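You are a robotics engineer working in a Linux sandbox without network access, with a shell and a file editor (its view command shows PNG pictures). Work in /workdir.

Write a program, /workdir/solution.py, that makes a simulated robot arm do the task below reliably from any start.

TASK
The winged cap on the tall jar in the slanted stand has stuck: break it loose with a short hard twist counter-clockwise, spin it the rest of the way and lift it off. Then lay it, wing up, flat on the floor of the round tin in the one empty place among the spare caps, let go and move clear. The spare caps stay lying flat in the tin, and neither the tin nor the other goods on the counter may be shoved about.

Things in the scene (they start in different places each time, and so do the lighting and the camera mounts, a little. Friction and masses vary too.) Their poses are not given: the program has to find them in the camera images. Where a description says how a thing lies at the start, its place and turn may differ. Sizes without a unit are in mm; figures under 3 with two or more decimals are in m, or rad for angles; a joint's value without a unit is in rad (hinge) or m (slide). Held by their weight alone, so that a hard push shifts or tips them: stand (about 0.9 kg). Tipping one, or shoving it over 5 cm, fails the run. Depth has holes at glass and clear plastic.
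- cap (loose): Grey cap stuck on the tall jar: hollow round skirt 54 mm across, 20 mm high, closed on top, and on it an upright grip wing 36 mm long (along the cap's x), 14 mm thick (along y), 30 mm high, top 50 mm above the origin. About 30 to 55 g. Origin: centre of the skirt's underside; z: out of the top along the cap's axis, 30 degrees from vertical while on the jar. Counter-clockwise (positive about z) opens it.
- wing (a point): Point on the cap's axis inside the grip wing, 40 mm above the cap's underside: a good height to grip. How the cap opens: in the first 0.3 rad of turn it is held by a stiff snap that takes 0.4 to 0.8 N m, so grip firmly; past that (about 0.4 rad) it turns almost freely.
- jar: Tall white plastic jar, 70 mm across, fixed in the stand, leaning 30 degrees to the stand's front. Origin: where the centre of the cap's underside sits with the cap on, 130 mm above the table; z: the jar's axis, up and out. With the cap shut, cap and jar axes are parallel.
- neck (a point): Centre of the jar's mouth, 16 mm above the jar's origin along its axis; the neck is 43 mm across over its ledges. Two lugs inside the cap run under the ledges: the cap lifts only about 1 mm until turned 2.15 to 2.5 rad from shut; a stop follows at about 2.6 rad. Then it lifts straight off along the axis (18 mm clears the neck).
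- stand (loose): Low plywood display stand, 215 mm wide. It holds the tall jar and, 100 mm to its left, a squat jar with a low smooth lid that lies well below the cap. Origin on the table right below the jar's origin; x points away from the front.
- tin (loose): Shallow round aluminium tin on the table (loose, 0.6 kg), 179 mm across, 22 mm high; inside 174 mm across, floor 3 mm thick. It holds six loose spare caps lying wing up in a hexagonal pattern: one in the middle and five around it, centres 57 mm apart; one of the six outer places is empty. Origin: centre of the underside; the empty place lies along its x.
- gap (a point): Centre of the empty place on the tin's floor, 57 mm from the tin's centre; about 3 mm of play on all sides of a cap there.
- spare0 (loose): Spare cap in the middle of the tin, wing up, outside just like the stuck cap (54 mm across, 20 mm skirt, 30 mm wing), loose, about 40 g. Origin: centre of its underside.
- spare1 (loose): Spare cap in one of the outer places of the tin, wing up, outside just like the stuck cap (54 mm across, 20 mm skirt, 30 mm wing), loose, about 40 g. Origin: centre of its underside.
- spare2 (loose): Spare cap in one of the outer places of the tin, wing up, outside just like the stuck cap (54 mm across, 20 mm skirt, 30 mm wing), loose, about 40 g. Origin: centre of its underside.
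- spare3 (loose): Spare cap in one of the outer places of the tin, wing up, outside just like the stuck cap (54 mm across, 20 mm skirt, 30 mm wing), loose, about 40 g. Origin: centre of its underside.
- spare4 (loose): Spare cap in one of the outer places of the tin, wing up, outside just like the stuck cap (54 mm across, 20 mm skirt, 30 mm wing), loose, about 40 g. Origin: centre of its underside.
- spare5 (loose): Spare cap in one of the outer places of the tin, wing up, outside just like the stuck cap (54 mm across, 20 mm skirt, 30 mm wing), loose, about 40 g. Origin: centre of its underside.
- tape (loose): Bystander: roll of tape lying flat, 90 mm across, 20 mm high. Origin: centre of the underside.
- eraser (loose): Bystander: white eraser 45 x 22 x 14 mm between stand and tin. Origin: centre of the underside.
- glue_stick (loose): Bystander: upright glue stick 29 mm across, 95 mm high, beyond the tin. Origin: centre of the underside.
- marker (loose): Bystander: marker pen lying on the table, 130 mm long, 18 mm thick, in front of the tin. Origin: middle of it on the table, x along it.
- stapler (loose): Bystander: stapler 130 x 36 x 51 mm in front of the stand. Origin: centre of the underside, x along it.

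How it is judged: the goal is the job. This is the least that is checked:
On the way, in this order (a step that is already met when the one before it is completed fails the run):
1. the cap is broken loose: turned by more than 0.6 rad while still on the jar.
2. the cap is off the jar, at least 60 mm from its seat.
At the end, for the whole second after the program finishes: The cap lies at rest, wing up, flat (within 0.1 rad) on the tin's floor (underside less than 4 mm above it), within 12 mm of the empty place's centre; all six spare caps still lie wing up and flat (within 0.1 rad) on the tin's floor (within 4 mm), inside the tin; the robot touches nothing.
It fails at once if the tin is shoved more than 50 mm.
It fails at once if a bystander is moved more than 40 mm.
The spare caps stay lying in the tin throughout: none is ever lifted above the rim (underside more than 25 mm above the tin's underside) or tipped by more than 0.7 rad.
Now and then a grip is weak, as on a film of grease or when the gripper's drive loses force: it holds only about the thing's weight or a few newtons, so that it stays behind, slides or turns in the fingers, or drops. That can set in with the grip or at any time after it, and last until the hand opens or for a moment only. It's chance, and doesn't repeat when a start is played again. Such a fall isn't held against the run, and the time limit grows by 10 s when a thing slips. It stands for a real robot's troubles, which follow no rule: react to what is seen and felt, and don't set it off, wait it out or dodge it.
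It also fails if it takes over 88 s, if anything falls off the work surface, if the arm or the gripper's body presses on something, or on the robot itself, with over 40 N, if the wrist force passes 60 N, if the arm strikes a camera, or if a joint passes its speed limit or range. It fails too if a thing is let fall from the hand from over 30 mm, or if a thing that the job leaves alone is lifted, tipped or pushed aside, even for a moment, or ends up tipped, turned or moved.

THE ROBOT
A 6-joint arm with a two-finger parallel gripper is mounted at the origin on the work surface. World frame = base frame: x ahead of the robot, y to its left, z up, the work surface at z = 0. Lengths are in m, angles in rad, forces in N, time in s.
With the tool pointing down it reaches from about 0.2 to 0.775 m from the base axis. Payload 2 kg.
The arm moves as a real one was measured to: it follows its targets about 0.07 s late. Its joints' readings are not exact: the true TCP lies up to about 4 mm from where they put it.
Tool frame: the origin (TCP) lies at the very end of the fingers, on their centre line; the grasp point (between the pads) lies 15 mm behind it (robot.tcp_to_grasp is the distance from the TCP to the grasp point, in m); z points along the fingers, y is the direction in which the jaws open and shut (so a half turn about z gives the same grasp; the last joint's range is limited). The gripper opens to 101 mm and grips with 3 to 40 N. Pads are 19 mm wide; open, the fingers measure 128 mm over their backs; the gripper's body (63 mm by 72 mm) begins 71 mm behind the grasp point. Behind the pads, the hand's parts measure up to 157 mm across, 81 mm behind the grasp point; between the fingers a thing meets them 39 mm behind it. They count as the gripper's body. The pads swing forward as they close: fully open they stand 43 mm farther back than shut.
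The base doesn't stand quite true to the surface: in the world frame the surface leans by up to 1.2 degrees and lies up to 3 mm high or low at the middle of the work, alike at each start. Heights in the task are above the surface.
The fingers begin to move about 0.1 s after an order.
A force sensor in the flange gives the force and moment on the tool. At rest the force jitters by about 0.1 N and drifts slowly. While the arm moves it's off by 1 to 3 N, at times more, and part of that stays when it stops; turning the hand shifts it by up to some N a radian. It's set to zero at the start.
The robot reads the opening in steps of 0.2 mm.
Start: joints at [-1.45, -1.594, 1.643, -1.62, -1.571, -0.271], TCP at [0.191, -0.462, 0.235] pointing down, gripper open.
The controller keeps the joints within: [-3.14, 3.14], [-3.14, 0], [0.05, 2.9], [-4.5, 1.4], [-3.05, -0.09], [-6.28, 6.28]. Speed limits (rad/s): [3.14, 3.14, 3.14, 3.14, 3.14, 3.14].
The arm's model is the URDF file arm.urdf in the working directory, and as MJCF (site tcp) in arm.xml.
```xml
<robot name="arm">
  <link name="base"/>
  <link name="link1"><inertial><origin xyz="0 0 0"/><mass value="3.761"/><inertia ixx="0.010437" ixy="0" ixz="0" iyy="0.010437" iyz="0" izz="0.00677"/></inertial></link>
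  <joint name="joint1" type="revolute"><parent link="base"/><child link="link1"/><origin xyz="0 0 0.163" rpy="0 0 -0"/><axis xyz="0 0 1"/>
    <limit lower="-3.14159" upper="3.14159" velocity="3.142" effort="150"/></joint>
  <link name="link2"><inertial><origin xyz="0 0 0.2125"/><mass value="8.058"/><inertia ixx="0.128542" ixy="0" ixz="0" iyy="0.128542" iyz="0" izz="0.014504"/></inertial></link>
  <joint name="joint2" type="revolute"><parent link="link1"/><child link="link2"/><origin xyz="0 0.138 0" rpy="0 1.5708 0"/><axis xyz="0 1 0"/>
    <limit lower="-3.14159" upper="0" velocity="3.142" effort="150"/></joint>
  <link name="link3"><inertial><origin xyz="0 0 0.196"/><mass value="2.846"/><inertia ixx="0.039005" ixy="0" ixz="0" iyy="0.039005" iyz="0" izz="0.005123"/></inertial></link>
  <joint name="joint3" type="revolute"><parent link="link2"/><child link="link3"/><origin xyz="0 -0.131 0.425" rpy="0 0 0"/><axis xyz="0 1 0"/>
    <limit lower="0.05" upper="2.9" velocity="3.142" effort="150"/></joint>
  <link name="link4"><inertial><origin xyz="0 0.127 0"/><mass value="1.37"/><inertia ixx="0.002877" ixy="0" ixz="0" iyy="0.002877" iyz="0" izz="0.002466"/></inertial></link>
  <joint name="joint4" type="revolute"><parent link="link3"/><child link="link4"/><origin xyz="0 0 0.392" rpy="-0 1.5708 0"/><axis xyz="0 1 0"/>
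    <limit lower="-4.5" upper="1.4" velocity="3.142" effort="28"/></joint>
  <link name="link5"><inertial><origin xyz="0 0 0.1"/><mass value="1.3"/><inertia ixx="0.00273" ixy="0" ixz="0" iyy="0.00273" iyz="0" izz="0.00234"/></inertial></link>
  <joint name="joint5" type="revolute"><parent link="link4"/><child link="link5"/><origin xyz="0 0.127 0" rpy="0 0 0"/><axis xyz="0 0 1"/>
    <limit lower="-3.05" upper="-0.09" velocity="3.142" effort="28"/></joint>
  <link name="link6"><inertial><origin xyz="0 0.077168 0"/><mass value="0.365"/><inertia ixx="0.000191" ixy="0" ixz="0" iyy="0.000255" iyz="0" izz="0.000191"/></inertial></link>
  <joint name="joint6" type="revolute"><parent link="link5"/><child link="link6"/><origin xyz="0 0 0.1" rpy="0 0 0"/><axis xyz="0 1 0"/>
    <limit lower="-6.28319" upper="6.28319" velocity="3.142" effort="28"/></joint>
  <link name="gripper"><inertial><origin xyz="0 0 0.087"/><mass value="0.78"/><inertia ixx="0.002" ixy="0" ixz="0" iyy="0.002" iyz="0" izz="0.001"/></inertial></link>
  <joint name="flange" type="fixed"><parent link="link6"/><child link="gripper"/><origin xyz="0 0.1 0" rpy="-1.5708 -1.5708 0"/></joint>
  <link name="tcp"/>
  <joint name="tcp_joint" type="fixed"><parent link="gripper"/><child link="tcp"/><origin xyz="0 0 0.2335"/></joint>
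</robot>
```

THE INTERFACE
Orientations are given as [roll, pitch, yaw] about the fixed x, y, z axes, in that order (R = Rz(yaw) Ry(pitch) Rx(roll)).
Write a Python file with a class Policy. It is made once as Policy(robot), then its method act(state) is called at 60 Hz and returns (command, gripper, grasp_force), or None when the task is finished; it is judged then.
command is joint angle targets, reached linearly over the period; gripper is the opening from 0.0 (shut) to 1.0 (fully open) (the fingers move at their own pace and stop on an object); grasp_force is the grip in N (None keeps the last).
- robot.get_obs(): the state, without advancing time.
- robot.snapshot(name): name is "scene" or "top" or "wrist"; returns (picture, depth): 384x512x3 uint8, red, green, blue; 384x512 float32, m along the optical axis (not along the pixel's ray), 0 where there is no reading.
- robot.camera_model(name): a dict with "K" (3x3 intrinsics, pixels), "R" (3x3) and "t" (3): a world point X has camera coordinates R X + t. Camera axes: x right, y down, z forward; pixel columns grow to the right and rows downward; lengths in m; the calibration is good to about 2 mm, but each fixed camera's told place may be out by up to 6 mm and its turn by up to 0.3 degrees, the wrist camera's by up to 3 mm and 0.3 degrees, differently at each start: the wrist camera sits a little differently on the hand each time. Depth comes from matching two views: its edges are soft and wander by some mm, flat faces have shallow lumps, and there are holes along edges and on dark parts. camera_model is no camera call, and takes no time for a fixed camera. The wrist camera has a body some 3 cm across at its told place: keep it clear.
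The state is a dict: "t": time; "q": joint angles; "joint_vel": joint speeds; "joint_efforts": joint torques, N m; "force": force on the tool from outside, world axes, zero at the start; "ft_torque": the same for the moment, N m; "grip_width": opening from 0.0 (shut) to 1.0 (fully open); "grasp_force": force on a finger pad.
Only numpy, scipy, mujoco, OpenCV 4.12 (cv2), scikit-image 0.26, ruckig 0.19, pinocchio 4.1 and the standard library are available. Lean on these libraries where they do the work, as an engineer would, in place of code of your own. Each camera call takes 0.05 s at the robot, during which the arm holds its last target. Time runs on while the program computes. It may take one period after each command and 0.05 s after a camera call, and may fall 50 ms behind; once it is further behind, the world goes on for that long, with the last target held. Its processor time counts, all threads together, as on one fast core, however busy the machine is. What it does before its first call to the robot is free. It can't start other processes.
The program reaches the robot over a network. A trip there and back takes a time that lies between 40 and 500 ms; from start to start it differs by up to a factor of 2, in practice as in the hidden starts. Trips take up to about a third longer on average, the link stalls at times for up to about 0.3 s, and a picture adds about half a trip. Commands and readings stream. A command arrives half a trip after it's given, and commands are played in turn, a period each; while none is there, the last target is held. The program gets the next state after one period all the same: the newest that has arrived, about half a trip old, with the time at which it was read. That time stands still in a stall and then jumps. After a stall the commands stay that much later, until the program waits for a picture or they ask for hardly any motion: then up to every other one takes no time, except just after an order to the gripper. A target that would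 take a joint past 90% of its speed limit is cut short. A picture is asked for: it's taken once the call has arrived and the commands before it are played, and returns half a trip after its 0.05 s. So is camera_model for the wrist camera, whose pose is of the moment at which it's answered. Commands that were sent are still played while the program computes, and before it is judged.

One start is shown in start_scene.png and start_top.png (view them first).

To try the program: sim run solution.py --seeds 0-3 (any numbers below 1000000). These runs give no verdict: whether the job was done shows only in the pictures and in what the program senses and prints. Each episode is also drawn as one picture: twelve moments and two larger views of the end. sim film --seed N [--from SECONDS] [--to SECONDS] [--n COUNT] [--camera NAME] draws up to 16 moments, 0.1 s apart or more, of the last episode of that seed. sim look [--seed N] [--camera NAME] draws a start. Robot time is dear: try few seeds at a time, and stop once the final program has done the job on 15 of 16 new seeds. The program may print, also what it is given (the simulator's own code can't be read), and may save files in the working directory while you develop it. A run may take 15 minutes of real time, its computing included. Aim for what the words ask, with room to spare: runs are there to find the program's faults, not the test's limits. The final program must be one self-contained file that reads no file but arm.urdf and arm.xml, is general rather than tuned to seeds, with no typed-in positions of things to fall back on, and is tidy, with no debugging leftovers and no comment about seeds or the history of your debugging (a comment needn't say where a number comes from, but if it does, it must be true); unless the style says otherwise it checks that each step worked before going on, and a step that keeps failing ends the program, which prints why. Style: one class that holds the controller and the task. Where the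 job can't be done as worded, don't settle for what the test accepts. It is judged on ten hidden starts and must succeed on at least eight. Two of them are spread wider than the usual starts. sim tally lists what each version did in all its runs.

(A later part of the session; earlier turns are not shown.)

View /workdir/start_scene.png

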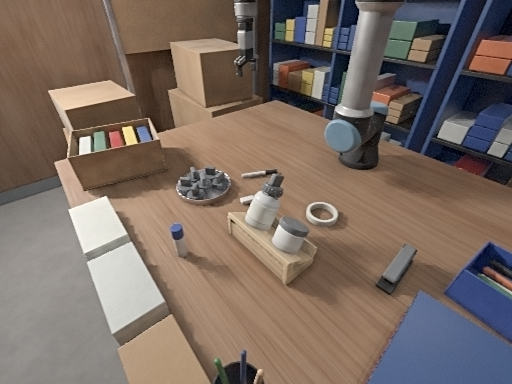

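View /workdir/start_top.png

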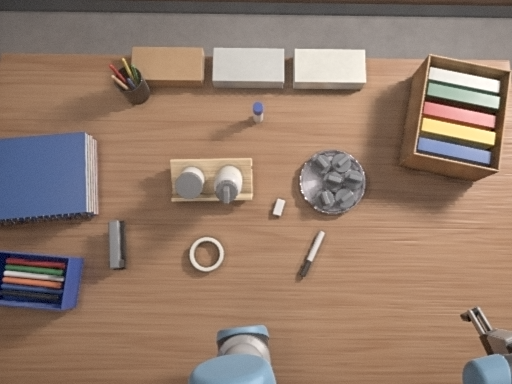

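```bash
cd /workdir; python dev/tr.py 1186 15.8 17 6 | cut -c1-120; cp solution.py dev/v1.py; cat > solution.py <<'E'
"""Twist the winged cap off the leaning jar and lay it in the tin's empty place.

The top camera finds jar and tin roughly; the wrist camera then fits a model of the cap to its depth
points. After every attempt the cap is looked for again, and the work goes on from where it lies.
Poses are 4x4 matrices in the world frame. Methods that take time are generators that yield once a period.
"""
import itertools

import cv2
import mujoco
import numpy as np
from scipy import ndimage
from scipy.optimize import least_squares
from scipy.spatial.transform import Rotation

DT = 1 / 60
JOINT_SPEED = 2.2
JOINT_LOW = np.array([-3.0, -3.0, 0.3, -4.3, -2.8, -3.3])
JOINT_HIGH = np.array([3.0, -0.15, 2.55, 1.2, -0.35, 5.8])
MAX_OPENING = 0.101
GRIP_FORCE, WEAK_GRIP = 40.0, 22.0
FLIP = np.diag([1.0, -1.0, -1.0, 1.0])

CAP_R, SKIRT_H, CAP_H = 0.027, 0.020, 0.050
HOLLOW_R, HOLLOW_H = 0.0235, 0.017
WING_HALF_LENGTH, WING_HALF_WIDTH = 0.018, 0.007
TIN_INNER_R, TIN_RIM_R, TIN_FLOOR, TIN_H = 0.087, 0.088, 0.003, 0.022
PITCH = 0.057
JAR_R, JAR_LEAN, SEAT_HEIGHT = 0.035, np.radians(30), 0.130
BOARD_DEPTH = 0.0915        # from the seat down the jar's axis to the stand's slanted board
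LOOSE_TURN, OPEN_TURN = 0.6, 2.6

GRIP_HEIGHT = 0.025         # fingertips above the cap's underside
NARROW_OPENING = 0.027      # frees a wing without reaching its neighbours in the tin
BEARING_FORCE = 25.0        # keeps the stand from sliding while the snap is broken
TRAVEL_HEIGHT = 0.25
GOOD_FIT = 0.8
CELL, MAP_CORNER, MAP_SHAPE = 0.004, np.array([0.1, -0.7]), (210, 350)
ATTEMPTS = 7


class Policy:
    def __init__(self, robot):
        self.model = mujoco.MjModel.from_xml_path("arm.xml")
        self.data = mujoco.MjData(self.model)
        self.robot = robot
        self.state = robot.get_obs()
        self.q = np.array(self.state["q"])
        self.home = self.q.copy()
        self.opening = MAX_OPENING
        self.wrenches = []
        self.wrist_K, camera = self.camera("wrist")
        self.hand_eye = np.linalg.inv(self.fk(self.q)) @ camera
        self.table = self.first_relief = self.relief = self.clutter = None
        self.seat = self.shut = None                # jar's frame; the shut cap's (turn, rise) in it
        self.tin = self.spares = self.gap = None    # tin's frame; spare caps and empty place in it
        self.steps = self.task()

    def act(self, state):
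        self.state = state
        self.wrenches = self.wrenches[-7:] + [np.r_[state["force"], state["ft_torque"]]]
        try:
            next(self.steps)
        except StopIteration:
            return None
        except RuntimeError as reason:
            self.say(f"giving up: {reason}")
            return None
        return self.q.copy(), self.opening / MAX_OPENING, GRIP_FORCE

    def say(self, text):
        print(f"[{self.state['t']:5.1f} s] {text}")

    # ------------------------------------------------------------------ the task

    def task(self):
        self.survey()
        yield from self.view_tin()
        cap = yield from self.calibrate_over_jar()
        for _ in range(ATTEMPTS):
            if self.is_on_jar(cap):
                holding = yield from self.take_off_jar(cap)
                spot = self.seat[:3, 3]
            else:
                holding, spot = yield from self.pick_up(cap)
            if holding:
                spot = yield from self.lay_in_gap()
            cap = yield from self.find_cap(spot)
            if self.is_in_gap(cap):
                self.say("done: the cap lies flat among the six spare caps")
                return
        raise RuntimeError(f"the cap is not in its place after {ATTEMPTS} attempts")

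    def calibrate_over_jar(self):
        """Locate the cap from two views half a turn apart, whose difference is the camera's misplacement."""
        self.opening = 0.045
        yield from self.travel(self.hand_on(self.seat, 0.08, np.pi))
        rough = yield from self.require(self.read_jar, "the cap on the jar")
        yield from self.move(self.hand_on(rough, 0.065, np.pi))
        first = yield from self.require(self.read_jar, "the cap on the jar")
        yield from self.swing(self.q + [0, 0, 0, 0, 0, np.pi])
        second = yield from self.require(self.read_jar, "the cap on the jar")
        error = self.local(self.hand(), np.array([first[:3, 3], second[:3, 3]]))
        error = (error[1] - error[0]) * [0.5, 0.5, 0]
        if np.linalg.norm(error) > 0.008:
            raise RuntimeError("the two views of the cap disagree")
        self.hand_eye[:3, 3] -= error
        self.tin[:3, 3] -= self.tin_view()[:3, :3] @ error
        self.shut = self.on_seat(second)
        mean = (first + second) / 2
        self.say(f"camera offset {(error * 1e3).round(1)} shut {np.round(self.shut, 4)}")
        return self.frame(mean[:3, 3], mean[:3, 2], mean[:3, 0])

    def take_off_jar(self, cap):
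        """Grip the wing, open the cap and lift it clear. Lets go and returns False if that fails."""
        yield from self.move(self.hand_on(cap, 0.035))
        trouble = yield from self.unscrew(cap)
        if trouble:
            self.say(f"{trouble}: letting go to try again")
            yield from self.jaws(0.05)
            yield from self.move(self.hand() @ self.pose((0, 0, -0.06)), 0.2)
        return not trouble

    def unscrew(self, cap):
        """Returns None with the cap in hand above the jar, or else what went wrong."""
        turned, _ = self.opened(cap)
        axis, turn = cap[:3, 2], 0.0
        if not (yield from self.grasp(self.hand_on(cap), 2 * WING_HALF_WIDTH)):
            return "no firm grip on the wing"
        if turned < LOOSE_TURN:
            if not (yield from self.bear_down()):
                return "the fingers slide on the wing"
            turn = LOOSE_TURN - turned
            twisted = yield from self.move(self.hand() @ self.pose(turn=(0, 0, -turn)), stop=self.slipping)
            turn += 0.2
            if not (twisted and (yield from self.move(self.hand_on(cap, 0.0005, turn), stop=self.slipping))):
                return "the grip gave way in the twist"
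            seen = self.read_jar((yield from self.look()), self.cap_at_hand())
            if seen is None or self.opened(seen)[0] < LOOSE_TURN:
                return "the cap did not break loose"
            turned = self.opened(seen)[0] - turn
            self.say(f"broken loose {turned:.3f}")

        rest = self.wrench(8)
        def at_stop():
            return self.slipping() or (rest - self.wrench())[3:] @ axis > 0.25
        turn = max(turn, OPEN_TURN - turned)
        yield from self.move(self.hand_on(cap, 0.0005, turn), stop=self.slipping)
        for _ in range(3):
            yield from self.wait(0.2)
            if self.slipping():
                return "the grip gave way in the spin"
            down = self.hand()
            yield from self.move(down @ self.pose((0, 0, -0.006)), 0.012, steady=True,
                                 stop=self.resisted(-axis, 6.0))
            seen = self.read_jar((yield from self.look()), self.cap_at_hand())
            if seen is None or self.slipping() or np.linalg.norm((seen - self.cap_at_hand())[:3, 3]) > 0.005:
                return "the cap stayed behind"
            self.say(f"opened {np.round(self.opened(seen), 4)}")
            if self.opened(seen)[1] > 0.004:
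                break
            self.say("the lugs still hold: turning further")
            yield from self.move(down)
            rest = self.wrench(8)
            yield from self.move(down @ self.pose(turn=(0, 0, -0.12)), turn_speed=0.25, steady=True, stop=at_stop)
        else:
            return "the cap does not lift"
        if not (yield from self.move(down @ self.pose((0, 0, -0.05)), 0.15, stop=self.resisted(-axis, 8.0))):
            return "the cap catches on the neck"
        self.say("off the jar")
        return None

    def bear_down(self):
        """Load the gripped cap towards the stand's feet. Returns False if the force does not build up."""
        start, rest = self.hand(), self.wrench(8)
        direction = 0.75 * self.up - 0.25 * start[:3, 2]
        shift = np.zeros(3)
        while not self.slipping() and np.linalg.norm(shift) < 0.006:
            force = (self.wrench() - rest)[:3]
            if force @ direction > 0.8 * BEARING_FORCE:
                self.say(f"bearing {force.round(1)} {(shift * 1e3).round(1)}")
                return True
            shift += 2.2e-4 * DT * (force - BEARING_FORCE * direction)
            self.q = self.ik(self.pose(shift) @ start, self.q)
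            yield
        return False

    def lay_in_gap(self):
        """Carry the cap to the empty place and set it down. Returns where to look for it next."""
        hand = self.hand()
        for yaw in (0, 0.5, -0.5, 1, -1, 1.5, -1.5):
            place = self.tin @ self.pose([*self.gap, TIN_FLOOR], (0, 0, yaw))
            if self.is_clear(self.hand_on(place), NARROW_OPENING, self.clutter[self.height(self.clutter) > 0.07]):
                break
        else:
            raise RuntimeError("no room for the hand over the empty place")
        hover = self.hand_on(place, 0.075)
        if self.height(hand[:3, 3]) > 0.17 and np.abs(self.solve(hover) - self.q)[5] < 2.5:
            corner = self.at_height(hover[:3, 3], self.height(hand[:3, 3]))
            yield from self.move(hover, 0.6, via=corner, stop=self.empty)
        else:
            yield from self.travel(hover)
        for _ in range(3):
            held = yield from self.cap_in_hand()
            if held is None:
                self.say("the cap has left the hand")
                return None
            if held[2, 2] > -np.cos(0.4):
                self.say("the cap has turned in the fingers: setting it down for a new grip")
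                return (yield from self.set_down(held, NARROW_OPENING))
            place[:3, 3] = (self.tin @ [*self.gap, TIN_FLOOR, 1])[:3]
            down = self.frame(place[:3, 3], place[:3, 2], (hover @ held)[:3, 0]) @ np.linalg.inv(held)
            yield from self.move(self.raised(down, 0.06), 0.2)
            yield from self.move(self.raised(down, 0.027), 0.15)
            short = yield from self.lower(down, 0.025)
            self.say(f"lowered {short:.4f}")
            if short < 0.004 or self.empty():
                yield from self.jaws(NARROW_OPENING)
                yield from self.move(self.raised(self.hand(), 0.08), 0.2)
                return self.tin[:3, 3]
            self.say("the cap caught on the way down: measuring again")
            yield from self.move(hover, 0.15)
            yield from self.move(hover @ self.pose((-0.05, 0, -0.02)))
            self.read_tin((yield from self.look()))
        return (yield from self.set_down(held, NARROW_OPENING))

    def lower(self, goal, speed):
        """Descend on a goal until something is touched. Returns how far above it that was."""
        yield from self.wait(0.2)
        touched = self.resisted(self.up, 3.5)
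        if (yield from self.move(self.raised(goal, 0.002), speed, steady=True, stop=touched)):
            yield from self.move(self.raised(goal, -0.0007), 0.005, steady=True, stop=touched)
        short = (self.fk(self.state["q"]) - goal)[:3, 3] @ self.up
        if touched():
            yield from self.move(self.raised(goal, short), 0.05, steady=True)
        return short

    # ------------------------------------------------------------------ a cap that got away

    def find_cap(self, spot):
        """Look where the cap is expected, then wherever the top camera sees something new."""
        cap = None if spot is None else (yield from self.inspect(spot))
        if cap is not None:
            return cap
        self.say("searching for the cap")
        yield from self.move(self.lifted(self.hand()))
        self.opening = MAX_OPENING
        yield from self.swing(self.home)
        yield from self.wait(0.2)
        self.map_counter(self.top_cloud())
        growth = self.relief - ndimage.maximum_filter(self.first_relief, 3)
        new = (growth > 0.01) & (self.relief < 0.2) & (ndimage.maximum_filter(self.first_relief, 3) > -1)
        labels, count = ndimage.label(ndimage.binary_opening(ndimage.binary_closing(new), np.ones((3, 3))))
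        blobs = sorted((np.argwhere(labels == k + 1) for k in range(count)), key=len, reverse=True)
        spots = [self.at_height(self.cell_centre(b.mean(axis=0)), np.median(self.relief[tuple(b.T)]))
                 for b in blobs[:2] if len(b) > 20]
        self.say(f"spots {np.round(spots, 3).tolist()} {[len(b) for b in blobs]}")
        for spot in spots + [self.tin[:3, 3], self.seat[:3, 3]]:
            cap = yield from self.inspect(spot)
            if cap is not None:
                return cap
        raise RuntimeError("the cap is nowhere to be seen")

    def inspect(self, spot):
        """Take a close look around a spot. Returns the cap's pose, or None."""
        if np.linalg.norm(spot - self.seat[:3, 3]) < 0.05:
            self.opening = 0.045
            views = [self.hand_on(self.seat, 0.07, turn) for turn in np.arange(4) * np.pi / 4]
            yield from self.travel(max(views, key=lambda view: view[:3, 0] @ self.hand()[:3, 0]))
            cap = self.read_jar((yield from self.look()))
            return None if cap is None else cap @ self.pose(turn=(0, 0, np.pi * (cap[:3, 1] @ self.seat[:3, 0] > 0.25)))
        if np.linalg.norm((spot - self.tin[:3, 3])[:2]) < 0.11:
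            return (yield from self.view_tin())
        self.opening = MAX_OPENING
        outward = np.r_[spot[:2], 0] / np.linalg.norm(spot[:2])
        for turn in (0, 1.5):
            view = self.frame(spot, -self.up, outward) @ self.pose(turn=(0, 0, turn)) @ self.pose((-0.035, 0, 0))
            view[:3, 3] = self.at_height(view[:3, 3], max(0.11, self.tallest(spot, spot, 0.11) + 0.02))
            if self.solve(view) is not None:
                yield from self.travel(view)
                points = yield from self.look()
                cap = self.fit_loose_cap(points[self.height(points) > 0.007], spot)
                if cap is not None:
                    self.note_surroundings(points, cap)
                    return cap
        return None

    def grips(self, cap):
        """Ways to grip a loose cap as (hand pose, jaws' width, angle off the cap's axis), best first."""
        found = []
        for angle, half in itertools.product(np.radians(np.arange(-75, 76, 15)), (0, np.pi)):
            grip = cap @ self.pose((0, 0, 0.038), (0, angle, 0)) @ self.pose((0, 0, -0.013), (0, 0, half)) @ FLIP
            found.append((grip, 2 * WING_HALF_WIDTH, abs(angle)))
        uphill = cap[:3, :3].T @ self.up
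        for side, angle, half in itertools.product((0, 0.4, -0.4, 0.8, -0.8), np.radians(np.arange(45, 181, 10)), (0, np.pi)):
            across = cap @ self.pose((0, 0, SKIRT_H / 2), (0, 0, np.arctan2(uphill[1], uphill[0]) + side))
            depth = 0.008 + self.pad_setback(2 * CAP_R)
            grip = across @ self.pose(turn=(0, angle, 0)) @ self.pose((0, 0, -depth), (0, 0, half)) @ FLIP
            found.append((grip, 2 * CAP_R, angle))
        found = [g for g in found if g[0][:3, 2] @ self.up < -np.cos(0.9)]
        return sorted(found, key=lambda g: g[2] + 0.5 * abs(g[0][:3, 1] @ self.up) - 0.03 * g[0][:2, 0] @ cap[:2, 3])

    def pick_up(self, cap):
        """Take a loose cap by the wing, or else stand it up. Returns (in hand, where to look next)."""
        self.say(f"picking up the cap at {cap[:3, 3].round(3)}, tilted {np.arccos(cap[:3, 2] @ self.up):.2f} rad")
        yield from self.restore_spares(cap)
        for grip, width, angle in self.grips(cap):
            opening = width + 0.013
            if self.is_clear(grip, opening, self.clutter, width) and self.solve(grip, 0.06) is not None:
                break
        else:
            raise RuntimeError("the cap lies where the hand cannot grip it")
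        self.say(f"grip width {width} angle {angle:.2f} tool {grip[:3, 2].round(2)}")
        self.opening = opening
        yield from self.travel(grip @ self.pose((0, 0, -0.06)))
        if not (yield from self.grasp(grip, width)):
            self.say("no firm grip on the cap")
            yield from self.jaws(opening)
            yield from self.move(grip @ self.pose((0, 0, -0.06)), 0.15)
            return False, cap[:3, 3]
        yield from self.move(self.raised(grip, 0.05), 0.12, stop=self.resisted(-self.up, 10.0))
        if angle < 0.1:
            return True, None
        return False, (yield from self.set_down(np.linalg.inv(grip) @ cap, opening))

    def restore_spares(self, cap):
        yield from ()

    def set_down(self, held, opening):
        """Put the held cap on a bare patch: upright enough to settle so, or else on its side, wing to the robot."""
        room = ndimage.distance_transform_edt(ndimage.median_filter(self.relief, 3) < 0.012) * CELL
        spots = self.cell_centre(np.argwhere((room > 0.065)[::8, ::8] & (self.relief > -1)[::8, ::8]) * 8)
        spots = spots[np.abs(np.linalg.norm(spots, axis=1) - 0.55) < 0.15]
        spots = spots[np.argsort(np.linalg.norm(spots - self.hand()[:3, 3], axis=1))[:12]]
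        axis = held[:3, 2]
        angle = np.arccos(-axis[2])
        lean = min(angle, 1.0) if angle < 1.6 else angle - np.radians(124)
        tilt_axis = np.cross([0, 0, -1], axis)
        tilt_axis /= np.linalg.norm(tilt_axis)
        for spot, yaw in itertools.product(spots, (0, 0.7, -0.7, 1.4, -1.4)):
            heading = np.arctan2(spot[1], spot[0]) + yaw + np.pi * (angle >= 1.6)
            hand = self.frame(spot, -self.up, [np.cos(heading), np.sin(heading), 0])
            hand = hand @ self.pose(turn=(0, 0, -np.arctan2(axis[1], axis[0]))) @ self.pose(turn=-lean * tilt_axis)
            cap = hand @ held
            rise = cap[:3, 2] @ self.up
            lowest = min(0, SKIRT_H * rise) - CAP_R * np.sqrt(max(0, 1 - rise ** 2))
            lowest = min(lowest, CAP_H * rise - np.abs(self.up @ cap[:3, :2]) @ [WING_HALF_LENGTH, WING_HALF_WIDTH])
            hand[:3, 3] += spot - cap[:3, 3] - lowest * self.up
            hand = self.raised(hand, max(0, 0.003 - self.ground_clearance(hand, opening - 0.013)))
            if self.is_clear(hand, opening, self.clutter) and self.solve(hand, 0.06) is not None:
                break
        else:
            raise RuntimeError("no bare patch to set the cap down on")
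        self.say(f"set down at {spot.round(3)} tool {hand[:3, 2].round(2)} cap {cap[:3, 2].round(2)}")
        yield from self.travel(self.raised(hand, 0.04), stop=self.empty)
        if self.empty():
            self.say("the cap has left the hand")
            return None
        yield from self.move(self.raised(hand, 0.012), 0.15)
        yield from self.lower(hand, 0.015)
        yield from self.jaws(opening)
        yield from self.move(self.hand() @ self.pose((0, 0, -0.06)), 0.15)
        return spot

    # ------------------------------------------------------------------ geometry

    @staticmethod
    def pose(shift=(0, 0, 0), turn=(0, 0, 0)):
        T = np.eye(4)
        T[:3, :3] = Rotation.from_rotvec(turn).as_matrix()
        T[:3, 3] = shift
        return T

    @staticmethod
    def frame(origin, z, x):
        """The frame with this z axis whose x axis is nearest to x."""
        z = np.asarray(z, float) / np.linalg.norm(z)
        y = np.cross(z, x)
        y /= np.linalg.norm(y)
        T = np.eye(4)
        T[:3] = np.column_stack([np.cross(y, z), y, z, origin])
        return T

    @staticmethod
    def local(T, points):
        return (points - T[:3, 3]) @ T[:3, :3]

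    @property
    def up(self):
        return self.table[:3, 2]

    def height(self, points):
        return (points - self.table[:3, 3]) @ self.up

    def at_height(self, point, height):
        return point + (height - self.height(point)) * self.up

    def raised(self, T, by):
        return self.pose(by * self.up) @ T

    def lifted(self, T, height=TRAVEL_HEIGHT):
        return self.raised(T, max(0.0, height - self.height(T[:3, 3])))

    def hand_on(self, cap, lift=0.0, turn=0.0):
        """The hand's pose on a cap's wing, lifted along and turned about the cap's axis."""
        return cap @ self.pose((0, 0, GRIP_HEIGHT + lift), (0, 0, turn)) @ FLIP

    def cap_at_hand(self):
        return self.hand() @ np.linalg.inv(self.hand_on(np.eye(4)))

    def on_seat(self, cap):
        """The wing's turn about the jar's axis and the cap's height along it."""
        relative = np.linalg.inv(self.seat) @ cap
        return np.array([np.arctan2(relative[1, 0], relative[0, 0]), relative[2, 3]])

    def opened(self, cap):
        """How far the cap has turned and risen since it was shut."""
        turn, rise = self.on_seat(cap) - self.shut
        return (turn + 0.2) % np.pi - 0.2, rise

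    def is_on_jar(self, cap):
        return np.linalg.norm((cap - self.seat)[:3, 3]) < 0.02 and cap[:3, 2] @ self.seat[:3, 2] > np.cos(0.3)

    def is_in_gap(self, cap):
        p = self.local(self.tin, cap[:3, 3])
        return (np.linalg.norm(p[:2] - self.gap) < 0.008 and abs(p[2] - TIN_FLOOR) < 0.002
                and cap[:3, 2] @ self.tin[:3, 2] > np.cos(0.05))

    @staticmethod
    def pad_setback(width):
        """How far behind the TCP the fingertips stand at this opening."""
        return 0.055 * (0.998 - np.sqrt(1 - (0.058 + width / 0.11) ** 2))

    def hand_boxes(self, opening, closed=None):
        """The hand as (low, high) corners in the tool frame, for the half with y > 0, while it closes."""
        closed = opening if closed is None else closed
        tip, half = -self.pad_setback(closed), opening / 2
        return np.array([
            [(-0.011, closed / 2, -0.09), (0.011, half + 0.014, tip)],
            [(-0.019, closed / 2, -0.09), (0.019, half + 0.032, tip - 0.032)],
            [(-0.034, 0.0, -0.24), (0.034, max(0.04, half + 0.032), -0.08)],
            [(0.0, 0.0, -0.2), (0.115, 0.03, -0.15)],
            [(-0.07, 0.0, -0.4), (0.07, 0.07, -0.22)]])

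    def inside_hand(self, p, boxes, margin):
        p = np.column_stack([p[:, 0], np.abs(p[:, 1]), p[:, 2]])
        return np.any([((p > low - margin) & (p < high + margin)).all(axis=1) for low, high in boxes], axis=0)

    def ground_clearance(self, hand, opening, closed=None):
        boxes = self.hand_boxes(opening, closed)
        up = hand[:3, :3].T @ self.up * [1, 0, 1] - [0, abs(hand[:3, 1] @ self.up), 0]
        return self.height(hand[:3, 3]) + (boxes * up).min(axis=1).sum(axis=1).min()

    def is_clear(self, hand, opening, obstacles, closed=None):
        return (self.ground_clearance(hand, opening, closed) > 0.002 and
                not self.inside_hand(self.local(hand, obstacles), self.hand_boxes(opening, closed), 0.001).any())

    # ------------------------------------------------------------------ arm and gripper

    def fk(self, q):
        self.data.qpos[:] = q
        mujoco.mj_kinematics(self.model, self.data)
        T = np.eye(4)
        T[:3, :3] = self.data.site_xmat[0].reshape(3, 3)
        T[:3, 3] = self.data.site_xpos[0]
        return T

    def hand(self):
        return self.fk(self.q)

    def ik(self, T, q):
        q, J = q.copy(), np.zeros((6, 6))
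        for _ in range(40):
            now = self.fk(q)
            error = np.r_[T[:3, 3] - now[:3, 3], Rotation.from_matrix(T[:3, :3] @ now[:3, :3].T).as_rotvec()]
            if np.abs(error).max() < 1e-5:
                return q
            mujoco.mj_comPos(self.model, self.data)
            mujoco.mj_jacSite(self.model, self.data, J[:3], J[3:], 0)
            step = np.linalg.solve(J.T @ J + 1e-6 * np.eye(6), J.T @ error)
            q += step * min(1.0, 0.3 / np.abs(step).max())
        raise RuntimeError(f"{T[:3, 3].round(3)} is out of reach")

    def solve(self, T, back=0.0):
        """Elbow-up joint angles for a pose that can also be left by `back`, or None."""
        q = np.array([np.arctan2(T[1, 3], T[0, 3]) - 0.25, -1.3, 1.6, -1.87, -1.57, 0.0])
        twist = self.fk(q)[:3, :3].T @ T[:3, :3]
        q[5] = np.arctan2(twist[1, 0] - twist[0, 1], twist[0, 0] + twist[1, 1])
        try:
            q = self.ik(T, q)
            q[5] = min((a for a in q[5] + 2 * np.pi * np.arange(-1, 2) if JOINT_LOW[5] < a < JOINT_HIGH[5]),
                       key=lambda a: abs(a - self.q[5]))
            path = np.array([q, self.ik(T @ self.pose((0, 0, -back)), q), self.ik(self.raised(T, back), q)])
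        except RuntimeError:
            return None
        return q if ((path > JOINT_LOW) & (path < JOINT_HIGH)).all() else None

    @staticmethod
    def ease(seconds):
        u = np.linspace(0, 1, round(seconds / DT) + 1)[1:]
        return u ** 3 * (10 - 15 * u + 6 * u * u)

    def wait(self, seconds):
        for _ in range(round(seconds / DT)):
            yield

    def swing(self, goal):
        """Move in joint space."""
        start = self.q.copy()
        for u in self.ease(max(0.5, 1.875 * np.abs(goal - start).max() / JOINT_SPEED)):
            self.q = start + u * (goal - start)
            yield

    def move(self, goal, speed=0.4, turn_speed=2.0, via=None, steady=False, stop=None):
        """Move straight, or in a curve towards `via`, at a peak or a steady speed. False if `stop` ended it."""
        start = self.hand()
        a, c = start[:3, 3], goal[:3, 3]
        b = (a + c) / 2 if via is None else via
        turn = Rotation.from_matrix(goal[:3, :3] @ start[:3, :3].T).as_rotvec()
        seconds = max((np.linalg.norm(b - a) + np.linalg.norm(c - b)) / speed, np.linalg.norm(turn) / turn_speed)
        if seconds < 1e-3:
            return True
        fractions = np.linspace(0, 1, round(seconds / DT) + 2)[1:] if steady else self.ease(max(0.35, 1.875 * seconds))
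        for u in fractions:
            if stop and stop():
                return False
            T = self.pose(turn=u * turn) @ start
            T[:3, 3] = (1 - u) ** 2 * a + 2 * u * (1 - u) * b + u * u * c
            target = self.ik(T, self.q)
            while np.abs(target - self.q).max() > 1e-9:
                self.q = self.q + (target - self.q) / max(1.0, np.abs(target - self.q).max() / (2.6 * DT))
                yield
        return True

    def travel(self, goal, stop=None):
        """Go to a pose over whatever stands on the way."""
        start = self.hand()
        if np.linalg.norm((goal - start)[:3, 3]) < 0.03 and np.trace(start[:3, :3].T @ goal[:3, :3]) > 2:
            yield from self.move(goal)
            return
        height = min(TRAVEL_HEIGHT, self.tallest(start[:3, 3], goal[:3, 3], 0.15) + 0.08)
        over = self.solve(self.lifted(goal, height))
        if over is None:
            raise RuntimeError(f"{goal[:3, 3].round(3)} is out of reach")
        yield from self.move(self.lifted(start, height), stop=stop)
        yield from self.swing(over)
        yield from self.move(goal, stop=stop)

    def wrench(self, count=3):
        return np.mean(self.wrenches[-count:], axis=0)

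    def resisted(self, direction, newtons):
        """A test for the force on the tool having grown along a direction from what it is now."""
        rest = self.wrench(8)
        return lambda: (self.wrench() - rest)[:3] @ direction > newtons

    def width(self):
        return self.state["grip_width"] * MAX_OPENING

    def slipping(self):
        return self.state["grasp_force"] < WEAK_GRIP or abs(self.width() - 2 * WING_HALF_WIDTH) > 0.003

    def empty(self):
        return self.width() < 0.008

    def jaws(self, opening):
        """Order an opening and wait until the fingers have come to rest."""
        self.opening, before = opening, self.width()
        for _ in range(12):
            yield from self.wait(0.1)
            if abs(self.width() - before) > 0.002:
                break
        for _ in range(15):
            before, since = self.width(), self.state["t"]
            yield from self.wait(0.1)
            if abs(self.width() - before) < 0.0003 and self.state["t"] > since + 0.05:
                break

    def grasp(self, grip, width):
        """Approach along the fingers and close them. True if they hold something this wide firmly."""
        yield from self.move(grip @ self.pose((0, 0, -0.03)), 0.2)
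        yield from self.wait(0.1)
        if not (yield from self.move(grip, 0.07, stop=self.resisted(-grip[:3, 2], 8.0))):
            return False
        yield from self.jaws(0.0)
        return self.state["grasp_force"] > WEAK_GRIP and abs(self.width() - width) < 0.004

    # ------------------------------------------------------------------ top camera

    def camera(self, name):
        told = self.robot.camera_model(name)
        T = np.eye(4)
        T[:3, :3] = told["R"].T
        T[:3, 3] = -told["R"].T @ told["t"]
        return told["K"], T

    @staticmethod
    def cloud(depth, K, camera):
        v, u = np.nonzero(depth > 0)
        z = depth[v, u]
        rays = np.column_stack([(u - K[0, 2]) / K[0, 0] * z, (v - K[1, 2]) / K[1, 1] * z, z])
        return rays @ camera[:3, :3].T + camera[:3, 3]

    def top_cloud(self):
        """What the top camera sees in the arm's reach, below the parked arm."""
        points = self.cloud(self.robot.snapshot("top")[1], *self.camera("top"))
        reach = np.hypot(points[:, 0], points[:, 1])
        return points[(points[:, 0] > 0.15) & (reach > 0.22) & (reach < 0.92) & (points[:, 2] < 0.23)]

    def cell_centre(self, index):
        return (MAP_CORNER + CELL * index) @ self.table[:3, :2].T + self.table[:3, 3]

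    def map_counter(self, points):
        """Make the height map (-1 where nothing was seen) and the list of obstacle points."""
        p = self.local(self.table, points)
        index = np.clip(((p[:, :2] - MAP_CORNER) / CELL).round().astype(int), 0, np.array(MAP_SHAPE) - 1)
        self.relief = np.full(MAP_SHAPE, -1.0)
        np.maximum.at(self.relief, tuple(index.T), p[:, 2])
        smooth = ndimage.median_filter(self.relief, 3)
        self.clutter = self.cell_centre(np.argwhere(smooth > 0.012)) + smooth[smooth > 0.012, None] * self.up

    def tallest(self, a, b, radius):
        """The height of the tallest thing near the line from a to b."""
        offset, line = (self.clutter - a)[:, :2], (b - a)[:2]
        along = np.clip(offset @ line / (line @ line + 1e-9), 0, 1)
        near = np.linalg.norm(offset - along[:, None] * line, axis=1) < radius
        return self.height(self.clutter[near]).max(initial=0.0)

    def survey(self):
        """Find the table's plane and, roughly, the tin and the jar."""
        points = self.top_cloud()
        plane = self.fit_plane(points, np.eye(4), (0.025, 0.012, 0.006, 0.005))
        if plane is None:
            raise RuntimeError("the top camera does not see the table")
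        self.table = self.frame(plane[:3, 2] * (plane[:3, 2] @ plane[:3, 3]), plane[:3, 2], [1, 0, 0])
        self.map_counter(points)
        self.first_relief = self.relief
        self.tin = self.frame(self.spot_tin(), self.up, [1, 0, 0])
        self.seat = self.spot_jar(points)

    def spot_tin(self):
        """Match the height map with a ring of caps around a middle one, on bare table."""
        def total(image, kernel):
            return cv2.filter2D(image, -1, kernel, borderType=cv2.BORDER_CONSTANT)
        x, y = np.mgrid[-27:28, -27:28] * CELL
        radius = np.hypot(x, y)
        mask, known, image = 1.0 * (radius < 0.104), 1.0 * (self.relief > -1), np.clip(self.relief, 0, 0.07)
        cover, errors = total(known, mask), []
        for phase in np.radians(np.arange(0, 60, 10)):
            away = np.min([radius] + [np.hypot(x - PITCH * np.cos(a), y - PITCH * np.sin(a))
                                      for a in phase + np.arange(6) * np.pi / 3], axis=0)
            shape = np.interp(away, [0.007, 0.02, 0.025, 0.03], [0.045, 0.022, 0.02, 0.01]) * (radius < 0.09)
            errors.append(total(known, shape ** 2) - 2 * total(image, shape))
        error = (np.min(errors, axis=0) + total(image ** 2, mask)) / np.maximum(cover, 1)
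        error[cover < 0.7 * mask.sum()] = np.inf
        if error.min() > 0.016 ** 2:
            raise RuntimeError("the top camera does not see the tin")
        return self.cell_centre(np.array(np.unravel_index(error.argmin(), MAP_SHAPE)))

    def spot_jar(self, points):
        """Try a leaning, capped jar under each small, high peak of the height map."""
        points = points[self.height(points) > 0.1]
        labels, count = ndimage.label(ndimage.binary_closing(self.relief > 0.15, iterations=2))
        best, most = None, 200
        for k in range(count):
            blob = np.argwhere(labels == k + 1)
            if len(blob) < 15 or np.ptp(blob, axis=0).max() * CELL > 0.1:
                continue
            peak = self.at_height(self.cell_centre(np.median(blob, axis=0)), SEAT_HEIGHT)
            near = points[np.linalg.norm(points - peak, axis=1) < 0.11]
            for yaw in np.radians(np.arange(0, 360, 10)):
                front = self.table[:3, :2] @ [np.cos(yaw), np.sin(yaw)]
                seat = self.frame(peak - 0.01 * front, np.cos(JAR_LEAN) * self.up + np.sin(JAR_LEAN) * front, front)
                p = self.local(seat, near)
                body = np.maximum(np.hypot(p[:, 0], p[:, 1]) - JAR_R, p[:, 2] + 0.012)
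                support = np.sum(np.abs(np.minimum(self.cap_distance(p), body)) < 0.006)
                if support > most:
                    best, most = seat, support
        if best is None:
            raise RuntimeError("the top camera does not see the tall jar")
        return best

    # ------------------------------------------------------------------ wrist camera

    def look(self):
        """Let the arm settle and return the wrist camera's points, less those of the hand itself."""
        yield from self.wait(0.2)
        p = self.cloud(self.robot.snapshot("wrist")[1], self.wrist_K, self.hand_eye)
        own = p[:, 2] < -0.05
        close = ~own & (p[:, 2] < 0.005)
        own[close] = self.inside_hand(p[close], self.hand_boxes(self.width() + 0.004), 0.003)
        hand = self.hand()
        return p[~own] @ hand[:3, :3].T + hand[:3, 3]

    def require(self, read, what):
        for _ in range(3):
            found = read((yield from self.look()))
            if found is not None:
                return found
        raise RuntimeError(f"the wrist camera cannot make out {what}")

    def fit_plane(self, points, guess, bands):
        """Refine a plane (a frame's xy) on the points within narrowing bands around it."""
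        points = points[::max(1, len(points) // 6000)]
        for band in bands:
            near = points[np.abs(self.local(guess, points)[:, 2]) < band]
            if len(near) < 100:
                return None
            normal = np.linalg.eigh(np.cov(near.T))[1][:, 0]
            guess = self.frame(near.mean(axis=0), normal * np.sign(normal @ guess[:3, 2]), guess[:3, 0])
        return guess

    @staticmethod
    def cap_distance(p, hollow=False):
        """Signed distance to the cap's surface from points in its frame."""
        def solid(*sides):
            sides = np.array(sides)
            return np.sqrt((np.maximum(sides, 0) ** 2).sum(axis=0)) + np.minimum(sides.max(axis=0), 0)
        x, y, z = p.T
        r = np.hypot(x, y)
        skirt = solid(r - CAP_R, np.abs(z - SKIRT_H / 2) - SKIRT_H / 2)
        wing = solid(np.abs(x) - WING_HALF_LENGTH, np.abs(y) - WING_HALF_WIDTH, np.abs(z - CAP_H + 0.02) - 0.02)
        distance = np.minimum(skirt, wing)
        return np.maximum(distance, -solid(r - HOLLOW_R, z - HOLLOW_H)) if hollow else distance

    def fit_cap(self, points, cap, bands, free=(0, 1, 2, 3, 4, 5), count=1200):
        """Robust Gauss-Newton fit of the cap's pose. Returns it with the share of nearby points it explains."""
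        free, hollow = list(free), cap[2, 2] < 0.2
        floor = -np.inf if hollow else 0.003
        points = points[np.linalg.norm(points - cap[:3, 3] - 0.02 * cap[:3, 2], axis=1) < 0.04 + 2 * bands[0]]
        p = self.local(cap, points)
        points = points[(self.cap_distance(p) < 2 * bands[0] + 0.002) & (p[:, 2] > floor)]
        if len(points) < 100:
            return cap, 0.0
        points = points[::max(1, len(points) // count)]
        damping = np.diag(np.array([1, 1, 1, 1e-3, 1e-3, 1e-3])[free])
        for band in np.repeat(bands, 4):
            p = self.local(cap, points)
            probes = self.cap_distance(np.vstack([p, *(p + 1e-5 * e for e in np.eye(3))]), hollow).reshape(4, -1)
            d, normal = probes[0], (probes[1:] - probes[0]).T / 1e-5
            J = np.column_stack([normal, np.cross(p, normal)])[:, free]
            weighted = J.T / (1 + (2 * d / band) ** 2) ** 2
            step = np.zeros(6)
            step[free] = np.linalg.solve(weighted @ J + damping, weighted @ d)
            cap = cap @ self.pose(step[:3], step[3:])
        p = self.local(cap, points)
        close = (self.cap_distance(p) < 0.006) & (p[:, 2] > floor)
        fits = close & (np.abs(self.cap_distance(p, hollow)) < 0.0015)
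        wing = p[:, 2] > SKIRT_H + 0.005
        least = 0.06 * close.sum() + 5
        if (fits & ~wing).sum() < least or (not hollow and (fits & wing).sum() < least):
            return cap, 0.0
        return cap, fits[close].mean()

    def best_cap(self, points, guesses, bands):
        """The cap's pose from the best of several guesses, or None if even that fits badly."""
        sample = points[::max(1, len(points) // 1500)]
        def support(cap):
            p = self.local(cap, sample)
            return 2 * np.sum(np.abs(self.cap_distance(p, cap[2, 2] < 0.2)) < 0.002) - np.sum(self.cap_distance(p) < 0.005)
        rough = max((self.fit_cap(sample, guess, bands, count=250)[0] for guess in guesses), key=support)
        cap, quality = self.fit_cap(points, rough, (0.004, 0.002))
        self.say(f"   quality {quality:.2f} {support(cap)}/{len(sample)}")
        return cap if quality > GOOD_FIT else None

    def read_jar(self, points, expected=None):
        """Fit the cap on the jar and update the jar's frame from the stand's board. Returns the cap or None."""
        p = self.local(self.seat, points)
        radius = np.hypot(p[:, 0], p[:, 1])
        around = (radius < 0.06) & (p[:, 2] > -0.02) & (p[:, 2] < 0.08)
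        if around.sum() < 500:
            return None
        if expected is None:
            p = p[around]
            top = np.median(p[p[:, 2] > np.percentile(p[:, 2], 97) - 0.006], axis=0)
            guesses = [self.seat @ self.pose(top - [0, 0, CAP_H], (0, 0, a)) for a in np.arange(4) * np.pi / 4]
        else:
            guesses = [expected]
        cap = self.best_cap(points[around], guesses, (0.006, 0.004, 0.002))
        if cap is None or cap[:3, 2] @ self.seat[:3, 2] < np.cos(0.45):
            return cap
        board = self.fit_plane(points[(radius > 0.045) & (radius < 0.15) & (self.height(points) > 0.015)],
                               cap @ self.pose((0, 0, -BOARD_DEPTH - 0.003)),
                               (0.015, 0.008, 0.006, 0.004, 0.004, 0.003, 0.002, 0.002))
        if board is None:
            return None
        axis = board[:3, 2]
        rise = self.local(board, cap[:3, 3])[2] - BOARD_DEPTH
        self.seat = self.frame(cap[:3, 3] - rise * axis, axis, -self.up)
        self.say(f"   stand yaw {np.arctan2(-axis[1], -axis[0]):.3f} lean {np.arccos(axis @ self.up):.3f} {self.seat[:3, 3].round(4)}")
        if cap[:3, 2] @ axis < np.cos(0.03):
            return cap
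        along = cap[:3, 0] * np.sign(cap[:3, 0] @ (self.seat[:3, 0] + self.seat[:3, 1]))
        return self.fit_cap(points[around], self.frame(cap[:3, 3], axis, along), (0.003, 0.002), (0, 1, 2, 5))[0]

    def cap_in_hand(self):
        """The cap's pose in the tool frame, or None if the hand does not hold it."""
        if self.empty():
            return None
        points = yield from self.look()
        hand, usual = self.hand(), self.cap_at_hand()
        points = points[np.linalg.norm(points - hand[:3, 3], axis=1) < 0.06]
        cap, quality = self.fit_cap(points, usual, (0.005, 0.003, 0.002))
        if quality < 0.93:
            guesses = [hand @ self.pose((0, 0, slide - 0.012), (0, tilt, 0)) @ self.pose((0, 0, 0.012)) @ np.linalg.inv(hand) @ usual
                       for slide in (0, 0.008, 0.016) for tilt in (0, 0.35, -0.35, 0.7, -0.7)]
            cap = self.best_cap(points, guesses, (0.008, 0.004, 0.002))
        if cap is None:
            if self.empty():
                return None
            raise RuntimeError("cannot see how the cap sits in the hand")
        held = np.linalg.inv(hand) @ cap
        self.say(f"   in hand {(held[:3, 3] * 1e3).round(1)} {held[:3, 2].round(3)} {quality:.2f}")
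        return held

    def fit_loose_cap(self, points, spot):
        """Fit a cap that lies any way up near a spot."""
        near = points[np.linalg.norm((points - spot)[:, :2], axis=1) < 0.065]
        core = near[np.linalg.norm((near - spot)[:, :2], axis=1) < 0.04]
        if len(core) < 400:
            return None
        middle = self.pose(np.median(core, axis=0) - 0.008 * self.up)
        attitudes = [(0, tilt, roll) for tilt in (0, np.pi) for roll in np.arange(4) * np.pi / 4]
        attitudes += itertools.product(np.arange(8) * np.pi / 4, (0.7, 1.55, 2.15), (0, np.pi / 2))
        guesses = [middle @ self.pose(turn=Rotation.from_euler("ZYZ", a).as_rotvec()) @ self.pose((0, 0, -0.02))
                   for a in attitudes]
        return self.best_cap(near, guesses, (0.016, 0.008, 0.004))

    def note_surroundings(self, points, cap):
        """Replace the obstacle points around a loose cap by the wrist camera's finer ones."""
        def is_near(p):
            return np.linalg.norm((p - cap[:3, 3])[:, :2], axis=1) < 0.08
        points = points[is_near(points) & (self.height(points) > 0.008)]
        points = points[self.cap_distance(self.local(cap, points)) > 0.004]
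        _, first, count = np.unique((points // 0.003).astype(int) @ [1000000, 1000, 1], return_index=True, return_counts=True)
        kept = ~is_near(self.clutter) | ((self.height(self.clutter) > 0.07) &
                                         (self.cap_distance(self.local(cap, self.clutter)) > 0.02))
        self.clutter = np.vstack([self.clutter[kept], points[first[count >= 6]]])

    def tin_view(self):
        return self.frame(self.at_height(self.tin[:3, 3] - [0.01, 0, 0], 0.12), -self.up, [1, 0, 0])

    def view_tin(self):
        """Measure the tin from above. Returns the pose of a cap in it that is no spare, or None."""
        self.opening = MAX_OPENING
        yield from self.travel(self.tin_view())
        for _ in range(3):
            points = yield from self.look()
            flat = self.read_tin(points)
            if self.spares is not None:
                break
        else:
            raise RuntimeError("the wrist camera cannot make out the six spare caps")
        if len(flat) == 7:
            return flat[-1]
        p = self.local(self.tin, points)
        radius = np.hypot(p[:, 0], p[:, 1])
        strange = (radius < 0.14) & (p[:, 2] > 0.008) & ((np.abs(radius - TIN_RIM_R) > 0.006) | (p[:, 2] > TIN_H + 0.003))
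        for spare in self.spares:
            strange[strange] = self.cap_distance(self.local(spare, p[strange])) > 0.003
        inner = strange & (radius < 0.1)
        self.say(f"   strange {inner.sum()}")
        if inner.sum() < 1000:
            return None
        cap = self.fit_loose_cap(points[strange], np.median(points[inner], axis=0))
        if cap is not None:
            if self.is_in_gap(cap):
                raise RuntimeError("the cap is in its place, but a spare cap no longer lies flat")
            self.note_surroundings(points, cap)
        return cap

    def flat_caps(self, p):
        """The caps that lie wing up on the tin's floor, from points in the tin's frame."""
        tops = p[np.abs(p[:, 2] - TIN_FLOOR - CAP_H) < 0.004, :2]
        index = tuple(((tops + 0.13) / 0.002).astype(int).T)
        grid = np.zeros((130, 130), bool)
        grid[index] = True
        labels, count = ndimage.label(grid)
        caps = []
        for k in np.nonzero(np.bincount(labels.ravel())[1:] > 70)[0]:
            top = tops[labels[index] == k + 1]
            along = np.linalg.eigh(np.cov(top.T))[1][:, 1]
            guess = self.frame([*top.mean(axis=0), TIN_FLOOR], [0, 0, 1], [*along, 0])
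            own = p[(np.linalg.norm(p[:, :2] - guess[:2, 3], axis=1) < CAP_R + 0.002) & (p[:, 2] > 0.01)]
            cap, quality = self.fit_cap(own, guess, (0.003, 0.002), (0, 1, 2, 5), 700)
            if quality > GOOD_FIT and abs(cap[2, 3] - TIN_FLOOR) < 0.002:
                caps.append(cap)
        return caps

    def read_tin(self, points):
        """Update the tin, the spare caps and the empty place. Returns the flat caps seen, spares first."""
        radius = np.linalg.norm(self.local(self.tin, points)[:, :2], axis=1)
        plane = self.fit_plane(points[(radius > 0.11) & (radius < 0.2)], self.tin, (0.015, 0.005, 0.002))
        if plane is None:
            return []
        tin = self.frame(self.tin[:3, 3] - self.local(plane, self.tin[:3, 3])[2] * plane[:3, 2], plane[:3, 2], [1, 0, 0])
        p = self.local(tin, points[radius < 0.12])
        caps = self.flat_caps(p)
        if self.spares is None and len(caps) != 6:
            return []
        spares, seen = list(caps if self.spares is None else self.spares), []
        for k, spare in enumerate(spares):
            away = [np.linalg.norm((cap - spare)[:2, 3]) for cap in caps]
            if min(away, default=1.0) < 0.025:
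                spares[k] = caps.pop(np.argmin(away))
                seen.append(spares[k])
        centres = np.array(spares)[:, :2, 3]
        hub = centres[np.linalg.norm(centres, axis=1).argmin()]
        rim = p[np.abs(p[:, 2] - TIN_H + 0.002) < 0.003, :2]
        rim = rim[np.abs(np.linalg.norm(rim - hub, axis=1) - TIN_RIM_R - 0.002) < 0.006]
        rim = rim[np.linalg.norm(rim[:, None] - centres, axis=2).min(axis=1) > CAP_R + 0.003]
        if len(rim) < 100:
            return []
        middle = least_squares(lambda c: np.linalg.norm(rim - c, axis=1) - TIN_RIM_R, hub, loss="cauchy", f_scale=0.001).x
        self.tin = tin @ self.pose([*middle, 0])
        self.spares = [self.pose([*-middle, 0]) @ spare for spare in spares]
        self.gap, play = self.widest_place()
        self.say(f"   tin {self.tin[:3, 3].round(4)} gap {self.gap.round(4)} play {play:.4f} seen {len(seen)} extra {[((c[:2, 3] - middle - self.gap) * 1e3).round(1) for c in caps]}")
        return [tin @ cap for cap in seen + caps]

    def widest_place(self):
        """The place on the tin's floor with the most play around a cap, and that play."""
        radius, angle = np.mgrid[0.048:0.062:0.00025, 0:2 * np.pi:0.005].reshape(2, -1)
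        places = np.column_stack([radius * np.cos(angle), radius * np.sin(angle)])
        play = TIN_INNER_R - CAP_R - radius
        for spare in self.spares:
            play = np.minimum(play, np.hypot(*(places - spare[:2, 3]).T) - 2 * CAP_R)
        best = np.linalg.norm(places - places[play.argmax()], axis=1) < 0.02
        return places[best & (play > play.max() - 0.001)].mean(axis=0), play.max()
E
dev/run.sh 0-2
```

```text
15.81 q6 0.671 cmd 0.626 z 154.2 cz 154.0 F [0.65 0.47 0.57] Fax -0.2 Mz 0.037 w 12.7 g 34.7
15.91 q6 0.646 cmd 0.602 z 154.2 cz 154.0 F [0.77 0.72 1.55] Fax -1.0 Mz 0.036 w 12.7 g 34.7
16.01 q6 0.622 cmd 0.577 z 154.1 cz 154.0 F [ 0.51 -0.82  2.09] Fax -1.5 Mz 0.019 w 12.7 g 34.7
16.11 q6 0.597 cmd 0.552 z 154.2 cz 154.0 F [-0.07 -0.04  1.33] Fax -1.2 Mz 0.032 w 12.7 g 34.7
16.21 q6 0.572 cmd 0.528 z 154.1 cz 154.0 F [ 1.73 -0.41  0.94] Fax 0.1 Mz 0.025 w 12.7 g 34.7
16.30 q6 0.550 cmd 0.503 z 154.2 cz 154.0 F [ 1.25 -0.34  1.68] Fax -0.8 Mz 0.056 w 12.7 g 34.8
16.40 q6 0.525 cmd 0.478 z 154.3 cz 154.0 F [ 1.24 -1.15  1.79] Fax -0.8 Mz 0.073 w 12.7 g 34.9
16.51 q6 0.498 cmd 0.475 z 154.5 cz 154.0 F [ 1.09 -1.74  3.04] Fax -1.9 Mz 0.071 w 12.7 g 35.0
16.61 q6 0.475 cmd 0.512 z 154.6 cz 154.0 F [-0.1  -0.87  3.39] Fax -2.9 Mz 0.189 w 12.7 g 35.0
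16.70 q6 0.480 cmd 0.554 z 154.6 cz 154.0 F [ 0.36 -1.29  3.27] Fax -2.5 Mz 0.092 w 12.7 g 35.0
16.79 q6 0.515 cmd 0.563 z 154.4 cz 154.0 F [ 0.73 -0.82  1.6 ] Fax -0.9 Mz 0.053 w 12.7 g 34.8
16.79 q6 0.515 cmd 0.563 z 154.4 cz 154.0 F [ 0.73 -0.82  1.6 ] Fax -0.9 Mz 0.053 w 12.7 g 34.8
seed 0: ran (29.08 s, 0.1 s of it while the program computed)
  peaks (forces smoothed over 0.04 s; joint_speed as a share of its limit): {'wrist_N': 27.01, 'joint_speed': 0.7}
  printed:
    /workdir/dev/devsol.py:432: RuntimeWarning: invalid value encountered in sqrt
      return 0.055 * (0.998 - np.sqrt(1 - (0.058 + width / 0.11) ** 2))
    [  1.6 s]    tin [ 0.593  -0.2194  0.0097] gap [ 0.0514 -0.0249] play 0.0029 seen 6 extra []
    [  1.6 s]    strange 1313
    [  3.9 s]    quality 0.96 1144/1616
    [  3.9 s]    stand yaw -0.263 lean 0.523 [0.5331 0.1454 0.1299]
    [  4.6 s]    quality 0.97 1271/1761
    [  4.6 s]    stand yaw -0.262 lean 0.524 [0.533  0.145  0.1295]
    [  7.7 s]    quality 0.96 1237/1700
    [  7.7 s]    stand yaw -0.273 lean 0.526 [0.5384 0.1454 0.1326]
    [  7.7 s] camera offset [-2.9  0.7 -0. ] shut [-0.0024  0.0001]
    [ 11.3 s] bearing [-6.4  1.1 19.9] [-0.8 -0.3 -3.2]
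    [ 12.4 s]    quality 0.98 1183/1723
    [ 12.4 s]    stand yaw -0.245 lean 0.539 [0.5361 0.1451 0.1303]
    [ 12.4 s] broken loose -0.022
    [ 12.8 s] the grip gave way in the spin: letting go to try again
    [ 14.5 s]    quality 0.96 1197/1646
    [ 14.5 s]    stand yaw -0.246 lean 0.529 [0.538  0.1449 0.1306]
    [ 19.5 s]    quality 0.98 1001/1582
    [ 19.5 s]    stand yaw -0.237 lean 0.531 [0.5376 0.145  0.1307]
    [ 19.5 s] opened [2.5489 0.0059]
    [ 20.2 s] off the jar
    [ 21.9 s]    in hand [-0.1 -0.2 25.5] [ 0.01   0.009 -1.   ] 0.98
    [ 24.7 s] lowered 0.0011
    [ 27.5 s]    tin [ 0.5959 -0.2187  0.0098] gap [ 0.0515 -0.0248] play 0.0030 seen 6 extra [array([-0.7, -0.7])]
    [ 27.5 s] done: the cap lies flat among the six spare caps
    dump 2192
seed 1: ran (24.97 s, 0.1 s of it while the program computed)
  peaks (forces smoothed over 0.04 s; joint_speed as a share of its limit): {'wrist_N': 27.94, 'joint_speed': 0.69}
  printed:
    /workdir/dev/devsol.py:432: RuntimeWarning: invalid value encountered in sqrt
      return 0.055 * (0.998 - np.sqrt(1 - (0.058 + width / 0.11) ** 2))
    [  1.7 s]    tin [ 0.5858 -0.1806  0.0082] gap [-0.0567 -0.0075] play 0.0027 seen 6 extra []
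    [  1.7 s]    strange 1320
    [  3.8 s]    quality 0.97 1201/1740
    [  3.8 s]    stand yaw 0.195 lean 0.518 [0.6969 0.1559 0.13  ]
    [  4.6 s]    quality 0.96 1275/1757
    [  4.6 s]    stand yaw 0.196 lean 0.518 [0.6972 0.156  0.13  ]
    [  7.7 s]    quality 0.96 1254/1723
    [  7.7 s]    stand yaw 0.198 lean 0.526 [0.702  0.1538 0.1323]
    [  7.7 s] camera offset [-2.5 -1.5  0. ] shut [0.0066 0.0001]
    [ 11.7 s] bearing [-5.2 -1.1 20. ] [-0.7 -0.3 -4.1]
    [ 12.8 s]    quality 0.97 1205/1769
    [ 12.8 s]    stand yaw 0.216 lean 0.532 [0.7004 0.1551 0.1306]
    [ 12.8 s] broken loose -0.003
    [ 15.6 s]    quality 0.98 987/1586
    [ 15.6 s]    stand yaw 0.217 lean 0.535 [0.6995 0.1551 0.1307]
    [ 15.6 s] opened [2.6019 0.0064]
    [ 16.4 s] off the jar
    [ 18.0 s]    in hand [-0.4 -0.1 25.4] [ 0.006 -0.002 -1.   ] 0.97
    [ 20.8 s] lowered 0.0002
    [ 23.4 s]    tin [ 0.5883 -0.1821  0.0082] gap [-0.0567 -0.0075] play 0.0027 seen 6 extra [array([0.2, 1.2])]
    [ 23.4 s] done: the cap lies flat among the six spare caps
    dump 3472
seed 2: ran (24.32 s, 0.1 s of it while the program computed)
  peaks (forces smoothed over 0.04 s; joint_speed as a share of its limit): {'wrist_N': 28.99, 'joint_speed': 0.76}
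  printed:
    /workdir/dev/devsol.py:432: RuntimeWarning: invalid value encountered in sqrt
      return 0.055 * (0.998 - np.sqrt(1 - (0.058 + width / 0.11) ** 2))
    [  1.7 s]    tin [ 0.5214 -0.1525  0.0068] gap [-0.0309 -0.0481] play 0.0029 seen 6 extra []
    [  1.7 s]    strange 1423
    [  3.7 s]    quality 0.96 1187/1717
    [  3.7 s]    stand yaw -0.238 lean 0.523 [0.6113 0.0365 0.1308]
    [  4.4 s]    quality 0.96 1275/1743
    [  4.4 s]    stand yaw -0.240 lean 0.524 [0.6113 0.0361 0.1305]
    [  7.5 s]    quality 0.97 1232/1698
    [  7.5 s]    stand yaw -0.221 lean 0.524 [0.6177 0.0372 0.134 ]
    [  7.5 s] camera offset [-3.5  1.1  0. ] shut [-0.0162  0.    ]
    [ 11.3 s] bearing [-5.3  0.9 20.1] [-0.7 -0.2 -3.7]
    [ 12.4 s]    quality 0.97 1164/1709
    [ 12.4 s]    stand yaw -0.201 lean 0.534 [0.6152 0.0365 0.1317]
    [ 12.4 s] broken loose -0.052
    [ 15.2 s]    quality 0.98 976/1561
    [ 15.2 s]    stand yaw -0.216 lean 0.545 [0.6144 0.037  0.132 ]
    [ 15.2 s] opened [2.624  0.0062]
    [ 16.0 s] off the jar
    [ 17.3 s]    in hand [-0.6 -0.4 25.4] [ 0.005 -0.003 -1.   ] 0.98
    [ 20.0 s] lowered 0.0008
    [ 22.7 s]    tin [ 0.525  -0.1516  0.0068] gap [-0.031  -0.0481] play 0.0029 seen 6 extra [array([-0.6, -0.1])]
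    [ 22.7 s] done: the cap lies flat among the six spare caps
    dump 1186
seed 0 drawn, picture: /workdir/pics/film_18_0.png
seed 1 drawn, picture: /workdir/pics/film_18_1.png
seed 2 drawn, picture: /workdir/pics/film_18_2.png
3 run
```

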